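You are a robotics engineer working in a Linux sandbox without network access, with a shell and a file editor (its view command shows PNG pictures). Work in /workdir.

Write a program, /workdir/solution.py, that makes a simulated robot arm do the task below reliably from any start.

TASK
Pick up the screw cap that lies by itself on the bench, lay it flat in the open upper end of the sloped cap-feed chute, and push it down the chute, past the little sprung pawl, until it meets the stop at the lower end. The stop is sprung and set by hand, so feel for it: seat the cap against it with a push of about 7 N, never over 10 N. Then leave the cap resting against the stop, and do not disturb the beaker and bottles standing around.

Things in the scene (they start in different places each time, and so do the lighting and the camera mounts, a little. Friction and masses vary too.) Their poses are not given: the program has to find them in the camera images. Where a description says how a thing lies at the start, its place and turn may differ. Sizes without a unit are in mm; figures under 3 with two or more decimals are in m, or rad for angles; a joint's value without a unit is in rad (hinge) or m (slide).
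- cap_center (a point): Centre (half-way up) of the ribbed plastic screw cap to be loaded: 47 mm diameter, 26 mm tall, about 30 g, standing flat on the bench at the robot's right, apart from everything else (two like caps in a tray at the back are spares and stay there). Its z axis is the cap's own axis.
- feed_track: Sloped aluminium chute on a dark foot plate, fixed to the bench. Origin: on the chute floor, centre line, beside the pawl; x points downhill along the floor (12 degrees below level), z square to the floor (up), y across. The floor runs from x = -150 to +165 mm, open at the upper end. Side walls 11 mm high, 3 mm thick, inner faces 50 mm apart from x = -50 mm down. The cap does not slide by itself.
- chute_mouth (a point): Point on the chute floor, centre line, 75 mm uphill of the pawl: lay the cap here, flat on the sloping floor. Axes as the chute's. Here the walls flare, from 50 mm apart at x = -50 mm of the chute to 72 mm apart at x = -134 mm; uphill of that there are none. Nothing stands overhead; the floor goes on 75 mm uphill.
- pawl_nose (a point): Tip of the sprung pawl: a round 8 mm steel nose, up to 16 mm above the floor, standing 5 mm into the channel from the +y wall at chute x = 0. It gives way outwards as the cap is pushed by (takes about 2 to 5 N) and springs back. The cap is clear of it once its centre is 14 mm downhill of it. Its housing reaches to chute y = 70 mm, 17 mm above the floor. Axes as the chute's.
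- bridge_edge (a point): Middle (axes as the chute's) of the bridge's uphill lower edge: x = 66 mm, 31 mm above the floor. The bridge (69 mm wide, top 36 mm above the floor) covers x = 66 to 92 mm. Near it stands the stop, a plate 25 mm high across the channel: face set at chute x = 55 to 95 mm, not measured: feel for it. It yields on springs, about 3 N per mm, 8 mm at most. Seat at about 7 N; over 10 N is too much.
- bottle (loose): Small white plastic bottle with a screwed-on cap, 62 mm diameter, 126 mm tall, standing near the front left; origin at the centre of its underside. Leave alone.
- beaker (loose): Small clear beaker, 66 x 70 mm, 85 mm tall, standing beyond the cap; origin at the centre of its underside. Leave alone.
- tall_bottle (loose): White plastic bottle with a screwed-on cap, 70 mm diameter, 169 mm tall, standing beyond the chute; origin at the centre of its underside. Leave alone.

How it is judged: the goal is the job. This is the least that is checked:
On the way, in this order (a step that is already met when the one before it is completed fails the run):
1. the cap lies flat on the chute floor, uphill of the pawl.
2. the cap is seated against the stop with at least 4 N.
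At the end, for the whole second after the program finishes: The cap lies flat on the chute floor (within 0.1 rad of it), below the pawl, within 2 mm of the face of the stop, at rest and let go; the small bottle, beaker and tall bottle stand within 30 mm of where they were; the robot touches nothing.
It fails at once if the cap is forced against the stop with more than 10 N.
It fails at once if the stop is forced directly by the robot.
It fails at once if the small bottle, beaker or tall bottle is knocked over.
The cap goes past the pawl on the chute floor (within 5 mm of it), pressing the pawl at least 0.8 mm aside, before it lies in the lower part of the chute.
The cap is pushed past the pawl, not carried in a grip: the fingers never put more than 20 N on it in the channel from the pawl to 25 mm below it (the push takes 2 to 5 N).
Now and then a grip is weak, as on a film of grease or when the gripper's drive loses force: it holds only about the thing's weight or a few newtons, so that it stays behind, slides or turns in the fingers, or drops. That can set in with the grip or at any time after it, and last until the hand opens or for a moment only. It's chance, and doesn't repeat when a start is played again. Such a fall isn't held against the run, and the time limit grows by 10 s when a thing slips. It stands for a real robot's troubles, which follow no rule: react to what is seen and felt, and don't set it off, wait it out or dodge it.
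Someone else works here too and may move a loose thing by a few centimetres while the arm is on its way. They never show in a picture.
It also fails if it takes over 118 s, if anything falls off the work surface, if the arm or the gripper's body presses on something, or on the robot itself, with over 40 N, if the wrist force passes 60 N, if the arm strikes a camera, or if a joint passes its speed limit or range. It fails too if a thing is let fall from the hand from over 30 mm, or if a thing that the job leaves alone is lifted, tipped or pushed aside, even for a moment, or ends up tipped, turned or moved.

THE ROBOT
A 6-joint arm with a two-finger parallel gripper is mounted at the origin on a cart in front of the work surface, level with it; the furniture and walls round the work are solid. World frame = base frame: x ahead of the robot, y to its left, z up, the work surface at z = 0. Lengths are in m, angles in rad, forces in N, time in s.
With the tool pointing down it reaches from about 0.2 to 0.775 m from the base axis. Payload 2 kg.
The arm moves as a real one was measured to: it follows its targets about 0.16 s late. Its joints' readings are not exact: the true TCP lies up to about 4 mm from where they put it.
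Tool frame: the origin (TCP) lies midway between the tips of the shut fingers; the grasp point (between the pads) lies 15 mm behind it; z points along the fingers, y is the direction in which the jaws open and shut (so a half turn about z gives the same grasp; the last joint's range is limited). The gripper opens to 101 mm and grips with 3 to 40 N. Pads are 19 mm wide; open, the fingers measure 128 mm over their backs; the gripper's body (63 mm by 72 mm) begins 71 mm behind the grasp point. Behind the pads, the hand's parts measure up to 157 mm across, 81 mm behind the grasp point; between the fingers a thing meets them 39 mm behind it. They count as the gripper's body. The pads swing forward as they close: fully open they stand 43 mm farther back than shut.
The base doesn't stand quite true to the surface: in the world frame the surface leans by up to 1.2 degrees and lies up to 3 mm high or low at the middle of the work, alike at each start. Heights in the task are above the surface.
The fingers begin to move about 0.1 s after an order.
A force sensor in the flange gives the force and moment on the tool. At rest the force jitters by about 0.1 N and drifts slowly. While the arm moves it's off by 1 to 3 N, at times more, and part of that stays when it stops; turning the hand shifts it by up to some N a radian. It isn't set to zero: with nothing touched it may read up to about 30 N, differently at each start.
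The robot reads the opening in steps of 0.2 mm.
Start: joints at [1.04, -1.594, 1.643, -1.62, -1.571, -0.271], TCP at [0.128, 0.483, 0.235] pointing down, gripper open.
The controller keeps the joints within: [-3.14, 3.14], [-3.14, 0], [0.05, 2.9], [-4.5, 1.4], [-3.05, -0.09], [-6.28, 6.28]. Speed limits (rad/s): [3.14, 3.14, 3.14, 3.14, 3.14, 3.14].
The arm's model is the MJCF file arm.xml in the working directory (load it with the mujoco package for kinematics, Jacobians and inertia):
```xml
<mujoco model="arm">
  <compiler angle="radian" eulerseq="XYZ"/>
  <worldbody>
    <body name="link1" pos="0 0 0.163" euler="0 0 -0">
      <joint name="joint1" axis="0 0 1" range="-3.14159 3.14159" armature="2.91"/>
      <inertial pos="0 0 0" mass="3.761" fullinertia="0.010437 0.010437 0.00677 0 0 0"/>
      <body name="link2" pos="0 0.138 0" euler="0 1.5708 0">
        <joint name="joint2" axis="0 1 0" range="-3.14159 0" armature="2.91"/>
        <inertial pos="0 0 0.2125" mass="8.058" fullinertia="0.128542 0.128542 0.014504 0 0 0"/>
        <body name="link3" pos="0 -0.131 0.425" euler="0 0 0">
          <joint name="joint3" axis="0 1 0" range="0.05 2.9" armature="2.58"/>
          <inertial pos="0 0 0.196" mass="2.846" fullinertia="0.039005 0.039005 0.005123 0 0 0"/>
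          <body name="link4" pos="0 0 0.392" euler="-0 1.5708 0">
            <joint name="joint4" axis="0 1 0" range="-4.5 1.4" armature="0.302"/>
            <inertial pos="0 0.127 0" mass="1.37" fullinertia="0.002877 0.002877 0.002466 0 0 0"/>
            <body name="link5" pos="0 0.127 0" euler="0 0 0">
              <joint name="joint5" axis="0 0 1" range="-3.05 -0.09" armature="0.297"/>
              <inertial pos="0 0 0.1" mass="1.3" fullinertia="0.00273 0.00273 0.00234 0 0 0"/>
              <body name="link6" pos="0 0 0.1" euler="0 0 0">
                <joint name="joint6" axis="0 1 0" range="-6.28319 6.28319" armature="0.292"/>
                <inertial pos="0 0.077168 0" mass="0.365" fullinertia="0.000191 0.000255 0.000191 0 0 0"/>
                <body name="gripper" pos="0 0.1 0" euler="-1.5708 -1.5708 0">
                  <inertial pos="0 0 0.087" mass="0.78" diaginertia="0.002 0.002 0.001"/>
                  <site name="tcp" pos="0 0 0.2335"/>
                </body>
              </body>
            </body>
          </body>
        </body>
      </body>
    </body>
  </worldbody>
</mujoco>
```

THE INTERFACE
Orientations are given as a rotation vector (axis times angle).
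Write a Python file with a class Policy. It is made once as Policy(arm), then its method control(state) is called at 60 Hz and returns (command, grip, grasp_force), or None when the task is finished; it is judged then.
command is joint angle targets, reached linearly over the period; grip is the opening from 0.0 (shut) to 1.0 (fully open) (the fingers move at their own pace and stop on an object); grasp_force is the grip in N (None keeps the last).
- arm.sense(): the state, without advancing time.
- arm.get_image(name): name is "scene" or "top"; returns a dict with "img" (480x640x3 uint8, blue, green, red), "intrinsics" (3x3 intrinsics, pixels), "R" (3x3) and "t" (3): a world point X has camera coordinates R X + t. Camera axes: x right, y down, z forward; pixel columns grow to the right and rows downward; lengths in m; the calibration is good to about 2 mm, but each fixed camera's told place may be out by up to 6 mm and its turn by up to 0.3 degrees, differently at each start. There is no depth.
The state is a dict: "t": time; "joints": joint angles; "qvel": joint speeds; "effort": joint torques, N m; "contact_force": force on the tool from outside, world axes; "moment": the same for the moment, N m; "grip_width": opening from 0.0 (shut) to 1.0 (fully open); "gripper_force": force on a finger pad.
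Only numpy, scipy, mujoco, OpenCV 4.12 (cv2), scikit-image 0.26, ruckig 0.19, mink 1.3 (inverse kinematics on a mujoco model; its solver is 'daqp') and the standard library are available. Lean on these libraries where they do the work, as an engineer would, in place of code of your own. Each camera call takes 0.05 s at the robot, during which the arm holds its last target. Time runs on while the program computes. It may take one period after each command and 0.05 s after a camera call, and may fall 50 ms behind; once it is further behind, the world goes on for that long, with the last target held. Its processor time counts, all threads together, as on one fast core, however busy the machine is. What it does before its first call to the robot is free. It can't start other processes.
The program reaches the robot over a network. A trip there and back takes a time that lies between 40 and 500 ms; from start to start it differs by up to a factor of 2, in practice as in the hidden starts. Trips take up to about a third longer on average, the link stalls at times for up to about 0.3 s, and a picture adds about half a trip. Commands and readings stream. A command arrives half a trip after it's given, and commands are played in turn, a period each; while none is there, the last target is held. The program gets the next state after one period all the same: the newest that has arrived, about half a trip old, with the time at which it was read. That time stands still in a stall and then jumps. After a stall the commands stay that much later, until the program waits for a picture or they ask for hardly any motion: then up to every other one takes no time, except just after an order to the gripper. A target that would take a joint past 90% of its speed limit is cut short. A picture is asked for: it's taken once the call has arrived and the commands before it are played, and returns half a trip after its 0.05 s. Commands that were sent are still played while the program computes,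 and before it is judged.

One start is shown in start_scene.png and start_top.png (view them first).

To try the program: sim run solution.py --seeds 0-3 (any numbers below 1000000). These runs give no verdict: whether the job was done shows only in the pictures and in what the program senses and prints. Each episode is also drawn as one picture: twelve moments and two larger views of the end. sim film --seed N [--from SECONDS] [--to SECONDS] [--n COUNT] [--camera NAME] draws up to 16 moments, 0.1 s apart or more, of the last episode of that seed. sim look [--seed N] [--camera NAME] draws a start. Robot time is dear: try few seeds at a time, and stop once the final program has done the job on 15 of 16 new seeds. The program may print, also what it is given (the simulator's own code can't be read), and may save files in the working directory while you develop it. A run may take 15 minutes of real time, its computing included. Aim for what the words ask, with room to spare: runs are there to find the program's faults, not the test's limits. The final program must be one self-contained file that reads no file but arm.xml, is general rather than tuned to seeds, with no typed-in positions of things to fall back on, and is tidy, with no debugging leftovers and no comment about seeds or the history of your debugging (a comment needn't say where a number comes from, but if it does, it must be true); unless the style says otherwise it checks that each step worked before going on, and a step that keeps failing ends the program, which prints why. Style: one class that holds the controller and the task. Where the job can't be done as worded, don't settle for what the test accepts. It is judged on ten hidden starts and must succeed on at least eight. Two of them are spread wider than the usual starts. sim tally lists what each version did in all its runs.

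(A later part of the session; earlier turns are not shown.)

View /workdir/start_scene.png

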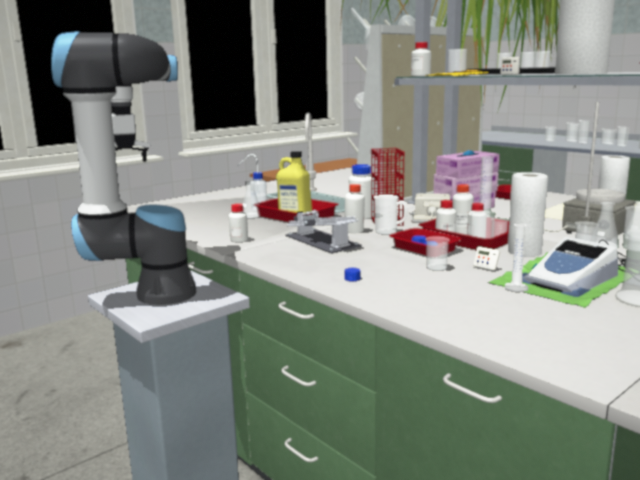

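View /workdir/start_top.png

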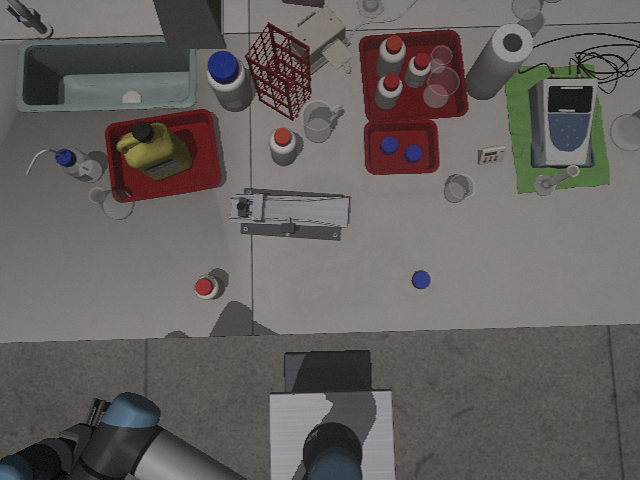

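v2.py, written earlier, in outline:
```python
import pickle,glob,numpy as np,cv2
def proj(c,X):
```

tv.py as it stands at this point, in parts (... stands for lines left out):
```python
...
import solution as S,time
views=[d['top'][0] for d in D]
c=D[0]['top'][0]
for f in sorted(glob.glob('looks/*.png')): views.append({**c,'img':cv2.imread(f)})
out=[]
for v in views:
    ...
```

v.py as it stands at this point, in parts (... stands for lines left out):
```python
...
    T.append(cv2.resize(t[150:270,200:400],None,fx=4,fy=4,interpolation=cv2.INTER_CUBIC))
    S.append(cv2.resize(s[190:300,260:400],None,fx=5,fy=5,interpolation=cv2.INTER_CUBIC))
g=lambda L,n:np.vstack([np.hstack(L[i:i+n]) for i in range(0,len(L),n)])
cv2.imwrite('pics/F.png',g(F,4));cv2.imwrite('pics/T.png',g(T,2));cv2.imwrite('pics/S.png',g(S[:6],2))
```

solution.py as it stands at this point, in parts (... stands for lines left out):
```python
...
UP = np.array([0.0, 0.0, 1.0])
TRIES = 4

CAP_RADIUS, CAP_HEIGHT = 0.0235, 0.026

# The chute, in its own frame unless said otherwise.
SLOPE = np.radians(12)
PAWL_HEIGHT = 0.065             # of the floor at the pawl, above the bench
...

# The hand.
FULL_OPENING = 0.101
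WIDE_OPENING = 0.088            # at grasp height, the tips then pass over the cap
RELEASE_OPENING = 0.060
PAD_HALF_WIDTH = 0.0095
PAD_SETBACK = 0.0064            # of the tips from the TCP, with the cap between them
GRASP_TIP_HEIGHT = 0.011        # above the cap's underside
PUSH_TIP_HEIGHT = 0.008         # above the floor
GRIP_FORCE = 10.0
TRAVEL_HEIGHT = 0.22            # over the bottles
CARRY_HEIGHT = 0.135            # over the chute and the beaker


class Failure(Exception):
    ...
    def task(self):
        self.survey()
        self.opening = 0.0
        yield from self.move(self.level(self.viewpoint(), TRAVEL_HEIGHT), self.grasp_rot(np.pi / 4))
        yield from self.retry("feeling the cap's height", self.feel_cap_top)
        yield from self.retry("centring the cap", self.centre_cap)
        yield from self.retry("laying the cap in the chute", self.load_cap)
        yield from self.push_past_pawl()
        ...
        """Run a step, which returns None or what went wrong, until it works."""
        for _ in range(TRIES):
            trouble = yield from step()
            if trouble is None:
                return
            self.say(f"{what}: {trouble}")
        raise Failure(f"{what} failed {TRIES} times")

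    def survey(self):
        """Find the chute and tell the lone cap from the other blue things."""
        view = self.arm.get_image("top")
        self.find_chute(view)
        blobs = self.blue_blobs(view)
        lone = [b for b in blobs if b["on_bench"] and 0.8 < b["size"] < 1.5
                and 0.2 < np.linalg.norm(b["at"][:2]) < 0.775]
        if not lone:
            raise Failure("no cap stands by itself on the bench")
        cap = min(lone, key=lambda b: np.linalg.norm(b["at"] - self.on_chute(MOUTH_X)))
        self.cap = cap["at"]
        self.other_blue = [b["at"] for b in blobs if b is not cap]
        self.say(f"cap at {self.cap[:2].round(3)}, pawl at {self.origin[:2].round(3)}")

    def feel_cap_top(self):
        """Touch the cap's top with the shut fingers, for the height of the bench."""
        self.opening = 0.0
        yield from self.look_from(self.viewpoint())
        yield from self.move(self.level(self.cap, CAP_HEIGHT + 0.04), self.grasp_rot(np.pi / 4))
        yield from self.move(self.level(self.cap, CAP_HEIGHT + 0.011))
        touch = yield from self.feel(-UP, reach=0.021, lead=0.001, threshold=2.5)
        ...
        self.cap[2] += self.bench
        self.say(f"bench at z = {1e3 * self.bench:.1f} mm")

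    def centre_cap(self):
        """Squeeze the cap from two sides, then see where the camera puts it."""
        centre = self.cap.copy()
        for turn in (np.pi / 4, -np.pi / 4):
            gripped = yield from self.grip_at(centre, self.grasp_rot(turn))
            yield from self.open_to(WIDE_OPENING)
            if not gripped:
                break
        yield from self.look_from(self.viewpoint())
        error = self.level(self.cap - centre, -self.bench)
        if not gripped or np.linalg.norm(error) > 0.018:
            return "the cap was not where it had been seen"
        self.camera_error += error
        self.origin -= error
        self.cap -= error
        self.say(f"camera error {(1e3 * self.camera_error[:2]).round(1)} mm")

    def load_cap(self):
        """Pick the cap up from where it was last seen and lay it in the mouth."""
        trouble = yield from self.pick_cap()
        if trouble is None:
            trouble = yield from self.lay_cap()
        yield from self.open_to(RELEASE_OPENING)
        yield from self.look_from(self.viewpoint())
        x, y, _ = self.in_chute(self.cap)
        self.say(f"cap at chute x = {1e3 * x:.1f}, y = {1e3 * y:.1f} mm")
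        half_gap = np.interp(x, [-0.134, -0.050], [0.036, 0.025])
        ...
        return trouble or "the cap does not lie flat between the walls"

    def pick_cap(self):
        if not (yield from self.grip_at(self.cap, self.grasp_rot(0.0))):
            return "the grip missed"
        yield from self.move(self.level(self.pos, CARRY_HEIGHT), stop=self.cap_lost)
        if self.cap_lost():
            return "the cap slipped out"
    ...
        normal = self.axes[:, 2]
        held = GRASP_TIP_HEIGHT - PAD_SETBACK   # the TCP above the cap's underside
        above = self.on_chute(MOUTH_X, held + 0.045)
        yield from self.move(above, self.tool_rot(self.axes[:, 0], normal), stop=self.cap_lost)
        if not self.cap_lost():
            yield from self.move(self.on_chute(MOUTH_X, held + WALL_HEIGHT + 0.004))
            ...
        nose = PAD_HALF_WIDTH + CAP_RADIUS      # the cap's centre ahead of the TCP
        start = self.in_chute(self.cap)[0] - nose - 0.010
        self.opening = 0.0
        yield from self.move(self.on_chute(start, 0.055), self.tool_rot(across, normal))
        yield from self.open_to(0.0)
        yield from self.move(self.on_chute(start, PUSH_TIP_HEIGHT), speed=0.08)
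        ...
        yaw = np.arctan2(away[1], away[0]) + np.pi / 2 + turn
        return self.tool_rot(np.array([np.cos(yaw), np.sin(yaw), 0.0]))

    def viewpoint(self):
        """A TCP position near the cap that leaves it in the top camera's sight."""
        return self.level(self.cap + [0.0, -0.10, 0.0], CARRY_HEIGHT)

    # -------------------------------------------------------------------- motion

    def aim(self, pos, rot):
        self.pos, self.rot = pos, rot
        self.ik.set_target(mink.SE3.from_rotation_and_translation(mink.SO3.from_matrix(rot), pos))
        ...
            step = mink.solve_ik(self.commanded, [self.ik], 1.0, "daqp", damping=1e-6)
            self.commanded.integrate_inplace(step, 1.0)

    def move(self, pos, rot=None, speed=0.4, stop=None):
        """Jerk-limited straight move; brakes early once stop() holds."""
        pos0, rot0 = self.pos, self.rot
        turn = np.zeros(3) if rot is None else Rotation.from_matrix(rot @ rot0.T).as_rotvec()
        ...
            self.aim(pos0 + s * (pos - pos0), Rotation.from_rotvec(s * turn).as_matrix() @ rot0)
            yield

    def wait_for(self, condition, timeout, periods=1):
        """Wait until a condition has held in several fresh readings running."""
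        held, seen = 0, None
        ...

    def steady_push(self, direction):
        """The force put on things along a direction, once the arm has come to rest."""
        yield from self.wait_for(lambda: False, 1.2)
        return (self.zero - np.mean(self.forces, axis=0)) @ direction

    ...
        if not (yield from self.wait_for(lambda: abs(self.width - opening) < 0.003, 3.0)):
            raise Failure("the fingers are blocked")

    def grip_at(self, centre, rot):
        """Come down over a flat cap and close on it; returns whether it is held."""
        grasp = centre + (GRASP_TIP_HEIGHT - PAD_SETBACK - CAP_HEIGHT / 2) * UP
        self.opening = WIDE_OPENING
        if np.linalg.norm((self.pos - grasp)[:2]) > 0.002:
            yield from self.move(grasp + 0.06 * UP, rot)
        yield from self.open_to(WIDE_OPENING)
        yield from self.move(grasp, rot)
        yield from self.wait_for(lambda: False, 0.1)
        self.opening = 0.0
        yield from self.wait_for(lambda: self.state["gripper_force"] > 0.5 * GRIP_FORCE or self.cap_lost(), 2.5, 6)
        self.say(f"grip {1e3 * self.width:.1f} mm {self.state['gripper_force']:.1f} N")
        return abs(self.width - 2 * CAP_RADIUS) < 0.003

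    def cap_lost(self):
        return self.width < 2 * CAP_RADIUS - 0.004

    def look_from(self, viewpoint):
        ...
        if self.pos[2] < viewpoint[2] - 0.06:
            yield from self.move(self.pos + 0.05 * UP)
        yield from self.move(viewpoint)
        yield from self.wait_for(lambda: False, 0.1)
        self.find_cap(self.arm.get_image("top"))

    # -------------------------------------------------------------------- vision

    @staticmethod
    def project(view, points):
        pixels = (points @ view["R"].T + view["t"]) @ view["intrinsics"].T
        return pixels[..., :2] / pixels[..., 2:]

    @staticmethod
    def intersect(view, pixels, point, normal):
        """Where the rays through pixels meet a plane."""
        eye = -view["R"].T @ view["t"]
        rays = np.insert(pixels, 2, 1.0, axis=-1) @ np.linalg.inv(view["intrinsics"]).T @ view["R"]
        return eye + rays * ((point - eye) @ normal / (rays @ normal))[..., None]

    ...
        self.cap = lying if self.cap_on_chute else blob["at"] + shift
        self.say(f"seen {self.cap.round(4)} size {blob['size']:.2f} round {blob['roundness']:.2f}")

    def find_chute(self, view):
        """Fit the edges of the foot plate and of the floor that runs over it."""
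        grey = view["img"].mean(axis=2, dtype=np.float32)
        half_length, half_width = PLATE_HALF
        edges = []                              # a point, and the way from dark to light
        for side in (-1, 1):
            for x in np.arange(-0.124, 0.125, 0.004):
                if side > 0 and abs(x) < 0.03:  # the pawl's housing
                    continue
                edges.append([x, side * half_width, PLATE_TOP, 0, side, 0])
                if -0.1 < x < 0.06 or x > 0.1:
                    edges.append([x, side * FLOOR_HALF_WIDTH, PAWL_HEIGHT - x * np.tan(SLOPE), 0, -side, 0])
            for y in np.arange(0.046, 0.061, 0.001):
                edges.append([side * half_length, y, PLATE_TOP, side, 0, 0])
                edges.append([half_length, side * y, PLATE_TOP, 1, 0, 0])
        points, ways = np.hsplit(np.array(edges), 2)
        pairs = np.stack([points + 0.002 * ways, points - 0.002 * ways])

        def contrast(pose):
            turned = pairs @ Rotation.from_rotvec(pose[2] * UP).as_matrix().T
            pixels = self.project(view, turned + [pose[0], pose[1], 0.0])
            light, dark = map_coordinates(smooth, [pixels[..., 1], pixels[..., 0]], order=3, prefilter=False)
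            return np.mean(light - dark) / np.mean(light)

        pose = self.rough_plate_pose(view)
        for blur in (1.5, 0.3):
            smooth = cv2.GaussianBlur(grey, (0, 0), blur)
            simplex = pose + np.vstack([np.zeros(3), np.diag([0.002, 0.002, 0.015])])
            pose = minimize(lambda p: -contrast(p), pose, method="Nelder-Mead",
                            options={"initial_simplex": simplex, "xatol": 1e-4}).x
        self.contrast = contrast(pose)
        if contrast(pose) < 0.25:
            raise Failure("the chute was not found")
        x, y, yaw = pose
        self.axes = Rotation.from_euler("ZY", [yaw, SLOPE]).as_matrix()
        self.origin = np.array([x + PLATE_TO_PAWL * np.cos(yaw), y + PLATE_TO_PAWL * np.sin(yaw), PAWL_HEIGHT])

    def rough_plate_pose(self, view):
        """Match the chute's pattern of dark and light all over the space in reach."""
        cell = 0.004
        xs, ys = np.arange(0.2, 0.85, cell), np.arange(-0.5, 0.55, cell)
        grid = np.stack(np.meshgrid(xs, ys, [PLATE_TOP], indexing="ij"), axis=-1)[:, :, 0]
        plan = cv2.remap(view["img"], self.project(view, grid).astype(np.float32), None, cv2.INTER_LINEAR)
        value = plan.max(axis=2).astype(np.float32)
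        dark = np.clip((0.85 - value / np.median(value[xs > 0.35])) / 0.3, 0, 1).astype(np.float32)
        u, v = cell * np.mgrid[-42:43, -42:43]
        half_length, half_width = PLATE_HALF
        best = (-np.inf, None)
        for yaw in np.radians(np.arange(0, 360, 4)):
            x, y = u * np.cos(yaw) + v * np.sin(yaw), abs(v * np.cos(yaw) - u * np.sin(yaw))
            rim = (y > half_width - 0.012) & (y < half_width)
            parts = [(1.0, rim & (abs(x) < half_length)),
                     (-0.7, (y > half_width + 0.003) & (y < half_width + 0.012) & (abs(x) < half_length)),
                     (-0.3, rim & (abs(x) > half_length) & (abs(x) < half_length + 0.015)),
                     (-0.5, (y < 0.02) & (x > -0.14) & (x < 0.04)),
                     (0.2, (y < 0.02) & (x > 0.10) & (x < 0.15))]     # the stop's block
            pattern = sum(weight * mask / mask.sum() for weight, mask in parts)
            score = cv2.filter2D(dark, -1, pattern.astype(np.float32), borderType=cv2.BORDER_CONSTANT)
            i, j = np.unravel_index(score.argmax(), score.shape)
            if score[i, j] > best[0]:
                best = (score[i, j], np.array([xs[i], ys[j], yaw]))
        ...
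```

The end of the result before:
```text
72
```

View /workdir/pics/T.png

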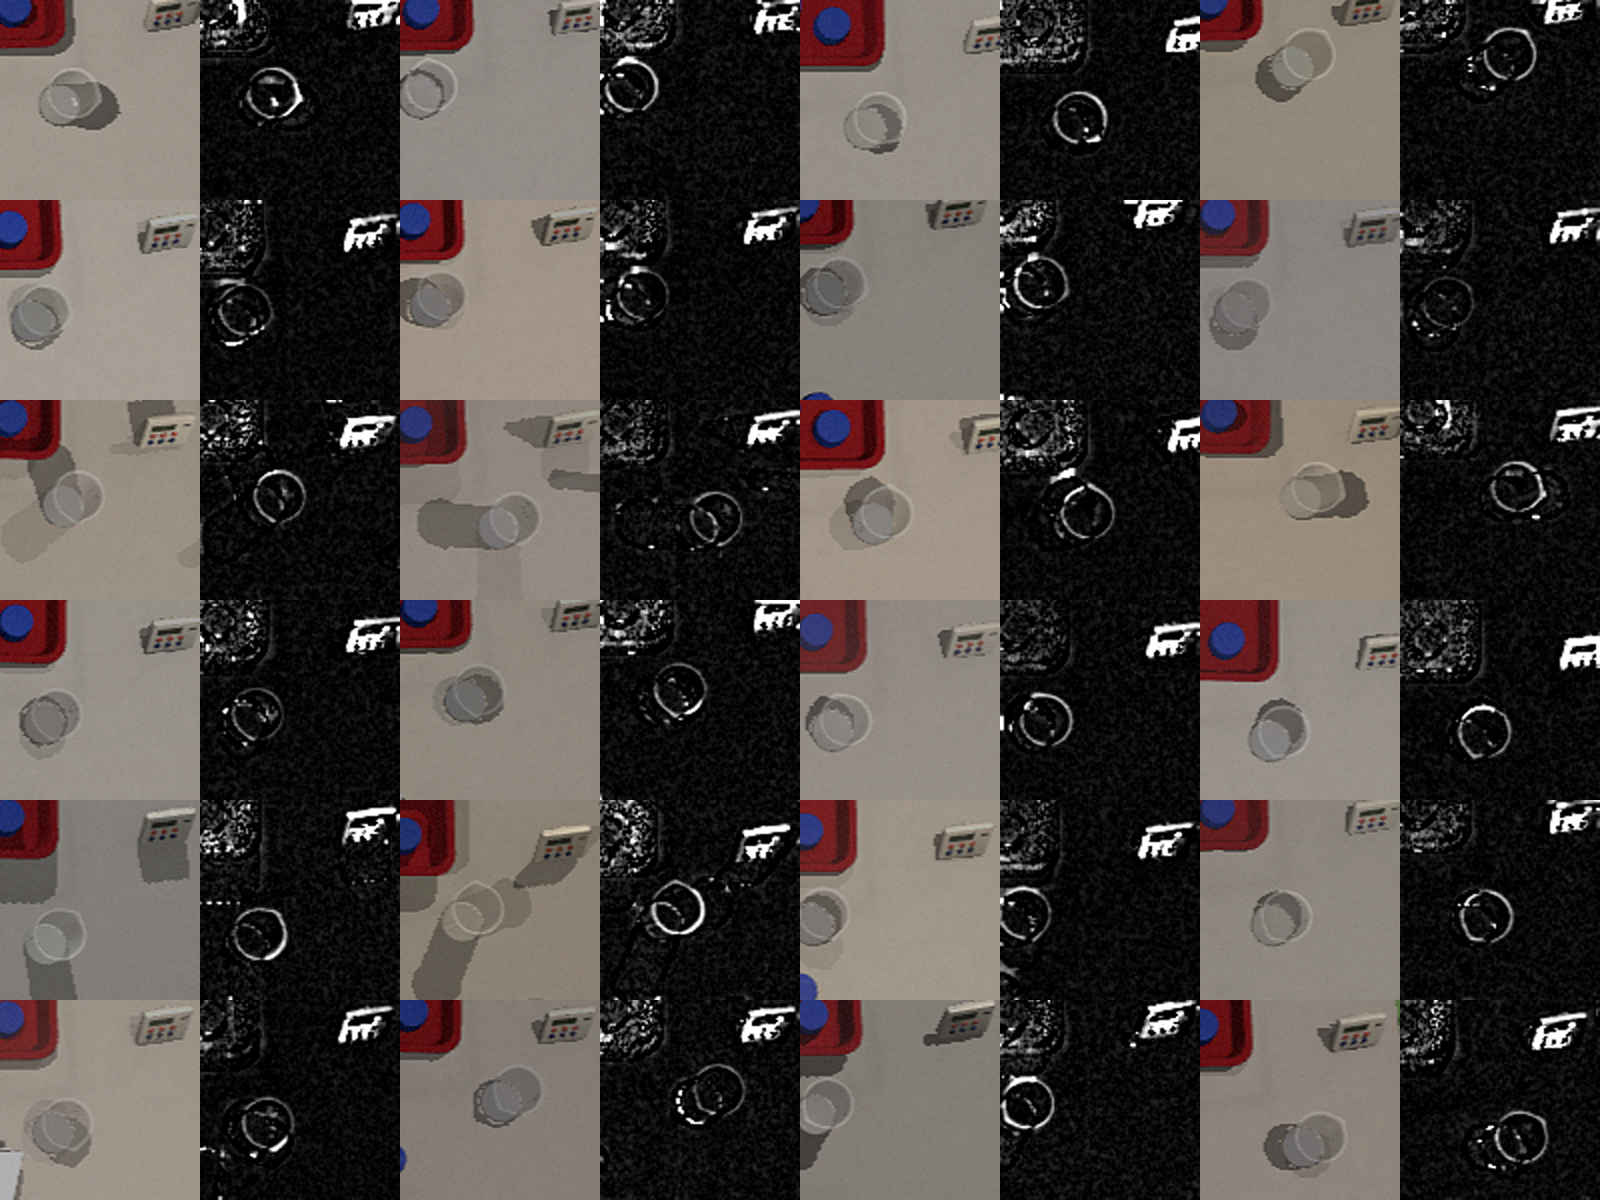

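```bash
cd /workdir; cat > ed.py <<'E'
import re
s=open('solution.py').read()
def sub(name,new):
    global s
    m=re.search(r'    def %s\(.*?(?=\n\n    (def|#|@)|\Z)'%name,s,re.S); assert m,name
    s=s[:m.start()]+new.strip('\n')+s[m.end():]
def rep(a,b):
    global s
    assert a in s,a
    s=s.replace(a,b)
E
cat > e1.py <<'E'
exec(open('ed.py').read())
rep("CAP_RADIUS, CAP_HEIGHT = 0.0235, 0.026\n","CAP_RADIUS, CAP_HEIGHT = 0.0235, 0.026\nBEAKER_RIM, BEAKER_RADIUS, BEAKER_HEIGHT = 0.031, 0.037, 0.085\n")
rep("WIDE_OPENING = 0.088 ","WIDE_OPENING = 0.085 ")
rep("GRASP_TIP_HEIGHT = 0.011 ","GRASP_TIP_HEIGHT = 0.012 ")
rep("GRIP_FORCE = 10.0\n","GRIP_FORCE = 10.0\nHAND_BOXES = np.array([[0.071, 0.013], [0.036, 0.036]])     # half sizes from above: wide fingers, body\nROOM = 0.018                    # wanted between the hand and the things round it\n")
rep("self.level(self.viewpoint(), TRAVEL_HEIGHT), self.grasp_rot(np.pi / 4))","self.level(self.viewpoint(), TRAVEL_HEIGHT), self.grasp_rot(self.cap, QUARTER))")
rep("CAP_HEIGHT + 0.04), self.grasp_rot(np.pi / 4))","CAP_HEIGHT + 0.04), self.grasp_rot(self.cap, QUARTER))")
rep("TRIES = 4\n","QUARTER = np.pi / 2\nTRIES = 4\n")
rep("        self.say(f\"cap at {self.cap[:2]","        self.find_beaker(view)\n        self.say(f\"cap at {self.cap[:2]")
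sub('centre_cap','''
    def centre_cap(self):
        """Squeeze the cap from two sides, then see where the camera puts it."""
        centre, gripped = self.roomy_spot(), True
        if not np.allclose(centre, self.cap):
            self.say("moving the cap to where the hand has room to turn")
            gripped = yield from self.grip_at(self.cap, self.grasp_rot(self.cap))
            if gripped:
                yield from self.move(self.pos + 0.004 * UP)
                yield from self.move(self.pos + centre - self.cap)
                yield from self.move(self.pos - 0.002 * UP)
        first = self.grasp_rot(centre, QUARTER)
        for rot in (first, Rotation.from_rotvec(QUARTER * UP).as_matrix() @ first):
            gripped = gripped and (yield from self.grip_at(centre, rot))
        yield from self.open_to(WIDE_OPENING)
        yield from self.look_from(self.viewpoint())
        error = (self.cap - centre) * [1, 1, 0]
        if not gripped or np.linalg.norm(error) > 0.018:
            return "the cap was not where it had been seen"
        self.camera_error += error
        for seen in (self.origin, self.cap, self.beaker):
            seen -= error
        self.say(f"camera error {(1e3 * self.camera_error[:2]).round(1)} mm")
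''')
rep('''        trouble = yield from self.pick_cap()
''','''        viewpoint = self.viewpoint()
        trouble = yield from self.pick_cap()
''')
rep('''        yield from self.open_to(RELEASE_OPENING)
        yield from self.look_from(self.viewpoint())
''','''        if trouble is None:
            self.cap, self.cap_on_chute = self.on_chute(MOUTH_X), True
            viewpoint = self.viewpoint()
        yield from self.open_to(RELEASE_OPENING)
        yield from self.look_from(viewpoint)
''')
rep("self.grip_at(self.cap, self.grasp_rot(0.0))","self.grip_at(self.cap, self.grasp_rot(self.cap))")
rep("self.level(self.pos, CARRY_HEIGHT), stop=self.cap_lost)","self.level(self.pos, CARRY_HEIGHT + 0.02 * self.cap_on_chute))")
rep(", normal), stop=self.cap_lost)",", normal))")
rep("speed=0.4, stop=None)","speed=0.4)")
rep("move; brakes early once stop() holds.","move of the TCP.")
rep("        self.cap = cap[\"at\"]\n","        self.cap, self.cap_on_chute = cap[\"at\"], False\n")
sub('grasp_rot','''
    def room(self, centre, sweep):
        """Jaw headings, and for each the hand's least clearance as it turns on by a sweep."""
        outline = [[x, y, 0.0] for x in np.linspace(*FLOOR_X, 40) for y in np.linspace(-1, 1, 9) * FLOOR_HALF_WIDTH]
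        points = np.vstack([self.origin + outline @ self.axes.T, self.beaker])[:, :2] - centre[:2]
        radii = np.append(np.zeros(len(outline)), BEAKER_RADIUS)
        step = np.radians(5)
        yaws = step * np.arange(36)
        cos, sin = np.cos(yaws)[:, None], np.sin(yaws)[:, None]
        local = np.abs(np.stack([cos * points[:, 0] + sin * points[:, 1], cos * points[:, 1] - sin * points[:, 0]], -1))
        gaps = np.min([np.linalg.norm(np.maximum(local - box, 0), axis=-1) - radii for box in HAND_BOXES], axis=(0, 2))
        return yaws, np.min([np.roll(gaps, -k) for k in range(round(sweep / step) + 1)], axis=0)

    def roomy_spot(self):
        """The place nearest the cap where the open hand can make a quarter turn."""
        for distance in np.arange(0.0, 0.07, 0.015):
            headings = np.radians(np.arange(0, 360, 30)) if distance else [0.0]
            spots = [self.cap + distance * np.array([np.cos(a), np.sin(a), 0.0]) for a in headings]
            gaps = [self.room(spot, QUARTER)[1].max() for spot in spots]
            if max(gaps) > ROOM:
                return spots[np.argmax(gaps)]
        raise Failure("there is no room for the hand round the cap")

    def grasp_rot(self, centre, sweep=0.0):
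        """The hand's orientation that clears the chute and the beaker with the least turning."""
        if self.cap_on_chute:
            return self.tool_rot(self.axes[:, 0], self.axes[:, 2])
        yaws, gaps = self.room(centre, sweep)
        jaws = np.column_stack([np.cos(yaws), np.sin(yaws), np.zeros_like(yaws)])
        best = np.argmax(np.minimum(gaps, 2 * ROOM) + 0.002 * abs(jaws @ self.rot[:, 1]))
        return self.tool_rot(jaws[best])
''')
sub('viewpoint','''
    def viewpoint(self):
        """A TCP position near the cap that leaves it in the top camera's sight."""
        if self.cap_on_chute:
            return self.level(self.cap + [-0.04, -0.17, 0.0], CARRY_HEIGHT + 0.02)
        return self.level(self.cap + [-0.04, -0.09, 0.0], CARRY_HEIGHT)
''')
sub('grip_at','''
    def grip_at(self, centre, rot):
        """Come down over a flat cap and close on it; returns whether it is held."""
        normal = -rot[:, 2]
        grasp = centre + (GRASP_TIP_HEIGHT - PAD_SETBACK - CAP_HEIGHT / 2) * normal
        self.opening = WIDE_OPENING
        if np.linalg.norm((self.pos - grasp)[:2]) > 0.002:
            yield from self.move(grasp + 0.06 * normal, rot)
        yield from self.open_to(WIDE_OPENING)
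        yield from self.move(grasp, rot)
        yield from self.pause(0.1)
        self.opening = 0.0
        yield from self.wait_for(lambda: self.state["gripper_force"] > 0.5 * GRIP_FORCE or self.cap_lost(), 2.5, 6)
        self.say(f"grip {1e3 * self.width:.1f} mm {self.state['gripper_force']:.1f} N")
        return abs(self.width - 2 * CAP_RADIUS) < 0.003
''')
rep("self.wait_for(lambda: False, 0.1)","self.pause(0.1)")
rep("self.wait_for(lambda: False, 1.2)","self.pause(1.2)")
rep("    def wait_for(","""    @staticmethod
    def pause(seconds):
        for _ in range(round(seconds / DT)):
            yield

    def wait_for(""")
rep('''        self.find_cap(self.arm.get_image("top"))''','''        view = self.arm.get_image("top")
        self.find_cap(view)
        self.find_beaker(view)''')
rep("    def find_chute(self, view):",'''    def plan_view(self, view, image, xs, ys, height):
        """An image resampled on a level grid; rows run along x and columns along y."""
        grid = np.stack(np.meshgrid(xs, ys, [height], indexing="ij"), axis=-1)[:, :, 0]
        return cv2.remap(image, self.project(view, grid).astype(np.float32), None, cv2.INTER_LINEAR)

    @staticmethod
    def log_grey(view, blur):
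        """Brightness on a scale where a shadow leaves contrasts unchanged."""
        return np.log(cv2.GaussianBlur(view["img"].mean(axis=2, dtype=np.float32), (0, 0), blur) + 8)

    def find_beaker(self, view):
        """The thin bright ring near the cap that is most like the beaker's rim."""
        cell = 0.002
        xs, ys = (c + np.arange(-0.2, 0.2, cell) for c in self.cap[:2])
        ridges = cv2.morphologyEx(self.log_grey(view, 0.6), cv2.MORPH_TOPHAT, np.ones((5, 5)))
        plan = self.plan_view(view, np.minimum(ridges, 0.05), xs, ys, BEAKER_HEIGHT)
        off_rim = abs(cell * np.hypot(*np.mgrid[-22:23, -22:23]) - BEAKER_RIM)
        on, beside = off_rim < 0.002, (off_rim > 0.005) & (off_rim < 0.011)
        score = cv2.filter2D(plan, -1, (on / on.sum() - beside / beside.sum()).astype(np.float32))
        i, j = np.unravel_index(score.argmax(), score.shape)
        self.bscore = score.max()
        self.beaker = np.array([xs[i], ys[j], 0.0]) - self.camera_error

    def find_chute(self, view):''')
sub('find_chute','''
    def find_chute(self, view):
        """Fit the edges of the foot plate and of the floor that runs over it."""
        half_length, half_width = PLATE_HALF
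        edges = []                              # a point, and the way from dark to light
        for side in (-1, 1):
            for x in np.arange(-0.124, 0.125, 0.004):
                if side > 0 and abs(x) < 0.03:  # the pawl's housing
                    continue
                edges.append([x, side * half_width, PLATE_TOP, 0, side, 0])
                if -0.1 < x < 0.06 or x > 0.1:
                    edges.append([x, side * FLOOR_HALF_WIDTH, PAWL_HEIGHT - x * np.tan(SLOPE), 0, -side, 0])
            for y in np.arange(0.046, 0.061, 0.001):
                edges += [[end * half_length, side * y, PLATE_TOP, end, 0, 0] for end in (-1, 1)]
        points, ways = np.hsplit(np.array(edges), 2)
        pairs = np.stack([points + 0.002 * ways, points - 0.002 * ways])
        middle = np.array([[x, 0.0, PAWL_HEIGHT + 0.01] for x in np.arange(0.10, 0.165, 0.002)])

        def sample(image, pose, where):
            turned = where @ Rotation.from_rotvec(pose[2] * UP).as_matrix().T
            pixels = self.project(view, turned + [pose[0], pose[1], 0.0])
            return map_coordinates(image, [pixels[..., 1], pixels[..., 0]], order=3, prefilter=False)

        def contrast(pose, image):
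            light, dark = sample(image, pose, pairs)
            return np.mean(light - dark)

        def refine(pose, image):
            simplex = pose + np.vstack([np.zeros(3), np.diag([0.002, 0.002, 0.015])])
            return minimize(lambda p: -contrast(p, image), pose, method="Nelder-Mead",
                            options={"initial_simplex": simplex, "xatol": 1e-4}).x

        soft, sharp = self.log_grey(view, 1.2), self.log_grey(view, 0.3)
        pose = refine(self.rough_plate_pose(view), soft)
        along = np.array([np.cos(pose[2]), np.sin(pose[2]), 0.0])
        pose = max((pose + s * along for s in np.arange(-0.06, 0.06, 0.002)), key=lambda p: contrast(p, sharp))
        # The stop's black knob marks the lower end.
        pose = min((pose, pose + [0, 0, np.pi]), key=lambda p: sample(soft, p, middle).min())
        pose = refine(pose, sharp)
        self.contrast = contrast(pose, sharp)
        if contrast(pose, sharp) < 0.25:
            raise Failure("the chute was not found")
        x, y, yaw = pose
        self.axes = Rotation.from_euler("ZY", [yaw, SLOPE]).as_matrix()
        self.origin = np.array([x + PLATE_TO_PAWL * np.cos(yaw), y + PLATE_TO_PAWL * np.sin(yaw), PAWL_HEIGHT])
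''')
sub('rough_plate_pose','''
    def rough_plate_pose(self, view):
        """Look all over the space in reach for two dark strips with light on either side."""
        cell = 0.004
        xs, ys = np.arange(0.2, 0.85, cell), np.arange(-0.5, 0.55, cell)
        plan = self.plan_view(view, self.log_grey(view, 0.6), xs, ys, PLATE_TOP)
        dark = np.minimum(cv2.morphologyEx(plan, cv2.MORPH_BLACKHAT, np.ones((11, 11))), 0.6)
        u, v = cell * np.mgrid[-38:39, -38:39]
        half_length, half_width = PLATE_HALF
        best = (-np.inf, None)
        for yaw in np.radians(np.arange(0, 180, 3)):
            x, y = abs(u * np.cos(yaw) + v * np.sin(yaw)), abs(v * np.cos(yaw) - u * np.sin(yaw))
            bands = [(1.0, half_width - 0.012, half_width), (-0.7, half_width + 0.003, half_width + 0.012),
                     (-0.5, 0.0, 0.02)]
            masks = [(weight, (y >= low) & (y < high) & (x < half_length)) for weight, low, high in bands]
            pattern = sum(weight * mask / mask.sum() for weight, mask in masks)
            score = cv2.filter2D(dark, -1, pattern.astype(np.float32), borderType=cv2.BORDER_CONSTANT)
            i, j = np.unravel_index(score.argmax(), score.shape)
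            if score[i, j] > best[0]:
                best = (score[i, j], np.array([xs[i], ys[j], yaw]))
        return best[1]
''')
open('solution.py','w').write(s.rstrip()+'\n')
E
python e1.py
cat > tv.py <<'E'
from v2 import *
import solution as S,time
views=[d['top'][0] for d in D]
c=D[0]['top'][0]
for f in sorted(glob.glob('looks/*.png')): views.append({**c,'img':cv2.imread(f)})
out=[]
for k,v in enumerate(views):
    class A:
        def get_image(s,n):return v
    p=S.Policy(A());p.state={'t':0};p.say=lambda t:None;t=time.process_time()
    try:p.survey()
    except S.Failure as e:print(k,e,p.contrast);continue
    sp=p.roomy_spot()
    print(k,'%.2fs'%(time.process_time()-t),p.origin[:2].round(3),np.degrees(np.arctan2(p.axes[1,0],p.axes[0,0])).round(1),'c%.2f'%p.contrast,'b%.3f'%p.bscore,'d%.3f'%np.linalg.norm((p.beaker-p.cap)[:2]),'room %.3f %.3f'%(p.room(p.cap,0)[1].max(),p.room(p.cap,np.pi/2)[1].max()),np.linalg.norm(sp-p.cap).round(3))
    im=v['img'].copy()
    for x,y in((-.15,.038),(-.15,-.038),(.165,.038),(.165,-.038),(0,.02)):cv2.circle(im,tuple(proj(v,p.origin+p.axes@[x,y,0]).round().astype(int)),1,(0,255,0),-1)
    cv2.circle(im,tuple(proj(v,p.cap).round().astype(int)),2,(0,255,0),-1)
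    cv2.circle(im,tuple(proj(v,p.beaker+[0,0,.085]).round().astype(int)),3,(255,0,255),-1)
    out.append(im[130:330,180:500])
g=lambda L,n:np.vstack([np.hstack(L[i:i+n]) for i in range(0,len(L)-n+1,n)])
cv2.imwrite('pics/T.png',g(out[:40],5));cv2.imwrite('pics/S.png',g(out[40:],5))
E
python tv.py
```

View /workdir/pics/T.png

View /workdir/pics/S.png

```text
0 0.40s [ 0.446 -0.034] 75.8 c0.69 b0.031 d0.158 room 0.071 0.049 0.0
1 0.33s [ 0.575 -0.006] 92.9 c0.62 b0.020 d0.196 room 0.092 0.077 0.0
2 0.35s [0.607 0.069] 73.1 c0.63 b0.033 d0.196 room 0.085 0.068 0.0
3 0.37s [0.575 0.181] 105.5 c0.57 b0.014 d0.204 room 0.131 0.112 0.0
4 0.33s [0.505 0.066] 75.2 c0.66 b0.015 d0.268 room 0.049 0.025 0.0
5 0.32s [0.452 0.142] 82.4 c0.63 b0.012 d0.189 room 0.115 0.097 0.0
6 0.32s [0.563 0.102] 80.6 c0.67 b0.031 d0.157 room 0.084 0.067 0.0
7 0.32s [0.466 0.024] 85.8 c0.52 b0.018 d0.187 room 0.114 0.096 0.0
8 0.32s [0.464 0.038] 99.7 c0.59 b0.026 d0.202 room 0.111 0.092 0.0
9 0.35s [0.514 0.035] 92.0 c0.46 b0.014 d0.208 room 0.135 0.116 0.0
10 0.33s [0.577 0.061] 98.4 c0.57 b0.018 d0.218 room 0.112 0.100 0.0
11 0.33s [0.592 0.114] 104.1 c0.58 b0.014 d0.266 room 0.103 0.088 0.0
12 0.37s [0.533 0.083] 82.4 c0.46 b0.013 d0.195 room 0.093 0.086 0.0
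13 0.34s [ 0.471 -0.052] 93.7 c0.58 b0.013 d0.232 room 0.159 0.140 0.0
14 0.49s [0.475 0.021] 103.0 c0.50 b0.033 d0.097 room 0.024 0.009 0.06
15 0.34s [0.426 0.116] 71.9 c0.62 b0.034 d0.171 room 0.098 0.081 0.0
16 0.32s [0.619 0.045] 78.2 c0.50 b0.025 d0.180 room 0.107 0.090 0.0
17 0.32s [0.515 0.184] 77.1 c0.61 b0.033 d0.158 room 0.085 0.068 0.0
18 0.34s [0.512 0.102] 103.5 c0.42 b0.026 d0.096 room 0.023 0.008 0.015
19 0.34s [0.505 0.154] 94.3 c0.50 b0.033 d0.127 room 0.054 0.039 0.0
20 0.32s [ 0.574 -0.076] 75.0 c0.46 b0.016 d0.227 room 0.053 0.033 0.0
21 0.33s [0.571 0.125] 76.7 c0.67 b0.023 d0.179 room 0.106 0.089 0.0
22 0.38s [0.532 0.116] 84.2 c0.44 b0.014 d0.136 room 0.063 0.048 0.0
23 0.35s [0.445 0.062] 91.3 c0.63 b0.022 d0.206 room 0.123 0.106 0.0
24 0.34s [0.52  0.161] 94.2 c0.59 b0.024 d0.257 room 0.138 0.117 0.0
25 0.36s [ 0.525 -0.06 ] 94.9 c0.63 b0.023 d0.174 room 0.101 0.083 0.0
26 0.31s [0.459 0.118] 82.7 c0.71 b0.015 d0.190 room 0.117 0.099 0.0
27 0.31s [0.458 0.103] 94.8 c0.40 b0.013 d0.190 room 0.117 0.099 0.0
28 0.39s [0.525 0.009] 88.3 c0.60 b0.024 d0.091 room 0.018 0.003 0.03
29 0.32s [0.568 0.082] 100.0 c0.50 b0.030 d0.149 room 0.076 0.060 0.0
30 0.33s [ 0.628 -0.006] 76.9 c0.55 b0.012 d0.188 room 0.115 0.096 0.0
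31 0.32s [0.465 0.127] 91.4 c0.58 b0.017 d0.168 room 0.095 0.077 0.0
32 0.33s [ 0.433 -0.01 ] 73.5 c0.62 b0.031 d0.181 room 0.062 0.047 0.0
33 0.33s [0.48  0.053] 77.6 c0.73 b0.024 d0.179 room 0.106 0.089 0.0
34 0.33s [0.586 0.13 ] 90.4 c0.44 b0.031 d0.103 room 0.030 0.015 0.015
35 0.33s [0.507 0.053] 82.4 c0.56 b0.017 d0.226 room 0.153 0.133 0.0
36 0.34s [0.526 0.068] 93.9 c0.55 b0.014 d0.114 room 0.041 0.026 0.0
37 0.32s [0.533 0.108] 81.7 c0.52 b0.031 d0.119 room 0.046 0.031 0.0
38 0.30s [ 0.517 -0.016] 98.3 c0.50 b0.016 d0.277 room 0.188 0.168 0.0
39 0.35s [0.609 0.089] 100.6 c0.50 b0.031 d0.102 room 0.029 0.014 0.015
40 0.34s [0.547 0.037] 75.7 c0.68 b0.029 d0.093 room 0.020 0.006 0.015
41 0.30s [0.537 0.104] 102.9 c0.53 b0.012 d0.216 room 0.143 0.124 0.0
42 0.38s [ 0.538 -0.058] 78.3 c0.60 b0.031 d0.105 room 0.009 0.000 0.045
43 0.31s [0.488 0.146] 75.1 c0.63 b0.031 d0.155 room 0.082 0.065 0.0
44 0.31s [0.568 0.039] 97.3 c0.43 b0.020 d0.191 room 0.118 0.099 0.0
45 0.31s [0.48  0.165] 94.7 c0.43 b0.012 d0.164 room 0.091 0.073 0.0
46 0.33s [0.567 0.081] 103.7 c0.56 b0.029 d0.118 room 0.045 0.030 0.0
47 no cap stands by itself on the bench 0.5095393
48 0.32s [0.529 0.14 ] 81.7 c0.52 b0.027 d0.178 room 0.105 0.087 0.0
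49 0.31s [0.532 0.077] 81.9 c0.51 b0.016 d0.266 room 0.187 0.164 0.0
50 0.31s [ 0.484 -0.038] 86.9 c0.72 b0.028 d0.134 room 0.061 0.046 0.0
51 0.34s [0.5   0.103] 95.1 c0.51 b0.012 d0.158 room 0.085 0.068 0.0
52 0.31s [0.502 0.094] 72.7 c0.73 b0.014 d0.238 room 0.165 0.145 0.0
53 0.37s [ 0.581 -0.056] 90.3 c0.47 b0.026 d0.082 room 0.009 -0.005 0.03
54 0.35s [ 0.551 -0.097] 94.7 c0.51 b0.012 d0.201 room 0.128 0.110 0.0
55 0.35s [0.469 0.115] 99.4 c0.56 b0.019 d0.118 room 0.045 0.030 0.0
56 0.35s [0.507 0.086] 102.2 c0.38 b0.015 d0.111 room 0.038 0.023 0.0
57 0.35s [0.526 0.071] 81.9 c0.54 b0.029 d0.139 room 0.066 0.051 0.0
58 0.40s [ 0.592 -0.01 ] 72.3 c0.41 b0.026 d0.175 room 0.102 0.084 0.0
59 0.35s [0.597 0.072] 77.6 c0.60 b0.015 d0.226 room 0.140 0.130 0.0
60 0.33s [0.503 0.133] 77.6 c0.58 b0.032 d0.163 room 0.090 0.074 0.0
61 0.32s [0.677 0.074] 94.0 c0.59 b0.024 d0.129 room 0.055 0.041 0.0
62 0.38s [0.445 0.013] 91.4 c0.58 b0.033 d0.093 room 0.020 0.005 0.015
63 0.37s [0.463 0.114] 79.7 c0.39 b0.030 d0.099 room 0.026 0.011 0.015
64 0.38s [ 0.624 -0.039] 76.4 c0.65 b0.015 d0.234 room 0.140 0.124 0.0
65 0.37s [0.609 0.063] 97.8 c0.54 b0.019 d0.207 room 0.133 0.114 0.0
66 0.36s [0.671 0.062] 76.3 c0.40 b0.012 d0.121 room 0.048 0.033 0.0
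67 0.35s [0.594 0.063] 105.6 c0.48 b0.034 d0.203 room 0.130 0.110 0.0
68 0.34s [ 0.54  -0.032] 102.4 c0.39 b0.030 d0.120 room 0.047 0.033 0.0
69 0.39s [0.503 0.074] 90.2 c0.65 b0.030 d0.191 room 0.026 0.009 0.015
70 0.39s [0.541 0.039] 86.4 c0.67 b0.011 d0.164 room 0.091 0.074 0.0
71 0.38s [ 0.456 -0.065] 100.3 c0.51 b0.012 d0.220 room 0.048 0.033 0.0
72 0.39s [0.485 0.14 ] 86.3 c0.54 b0.012 d0.127 room 0.054 0.039 0.0
73 0.35s [0.599 0.098] 75.2 c0.62 b0.028 d0.134 room 0.061 0.046 0.0
74 0.35s [0.482 0.127] 82.8 c0.57 b0.012 d0.200 room 0.127 0.108 0.0
75 0.35s [0.46  0.037] 100.7 c0.68 b0.014 d0.208 room 0.135 0.116 0.0
76 0.36s [0.625 0.062] 76.1 c0.43 b0.022 d0.156 room 0.083 0.066 0.0
77 0.36s [0.597 0.065] 90.2 c0.55 b0.030 d0.157 room 0.084 0.068 0.0
78 0.32s [0.473 0.01 ] 86.1 c0.59 b0.019 d0.188 room 0.113 0.096 0.0
79 0.39s [ 0.564 -0.039] 97.8 c0.61 b0.020 d0.212 room 0.139 0.120 0.0
```

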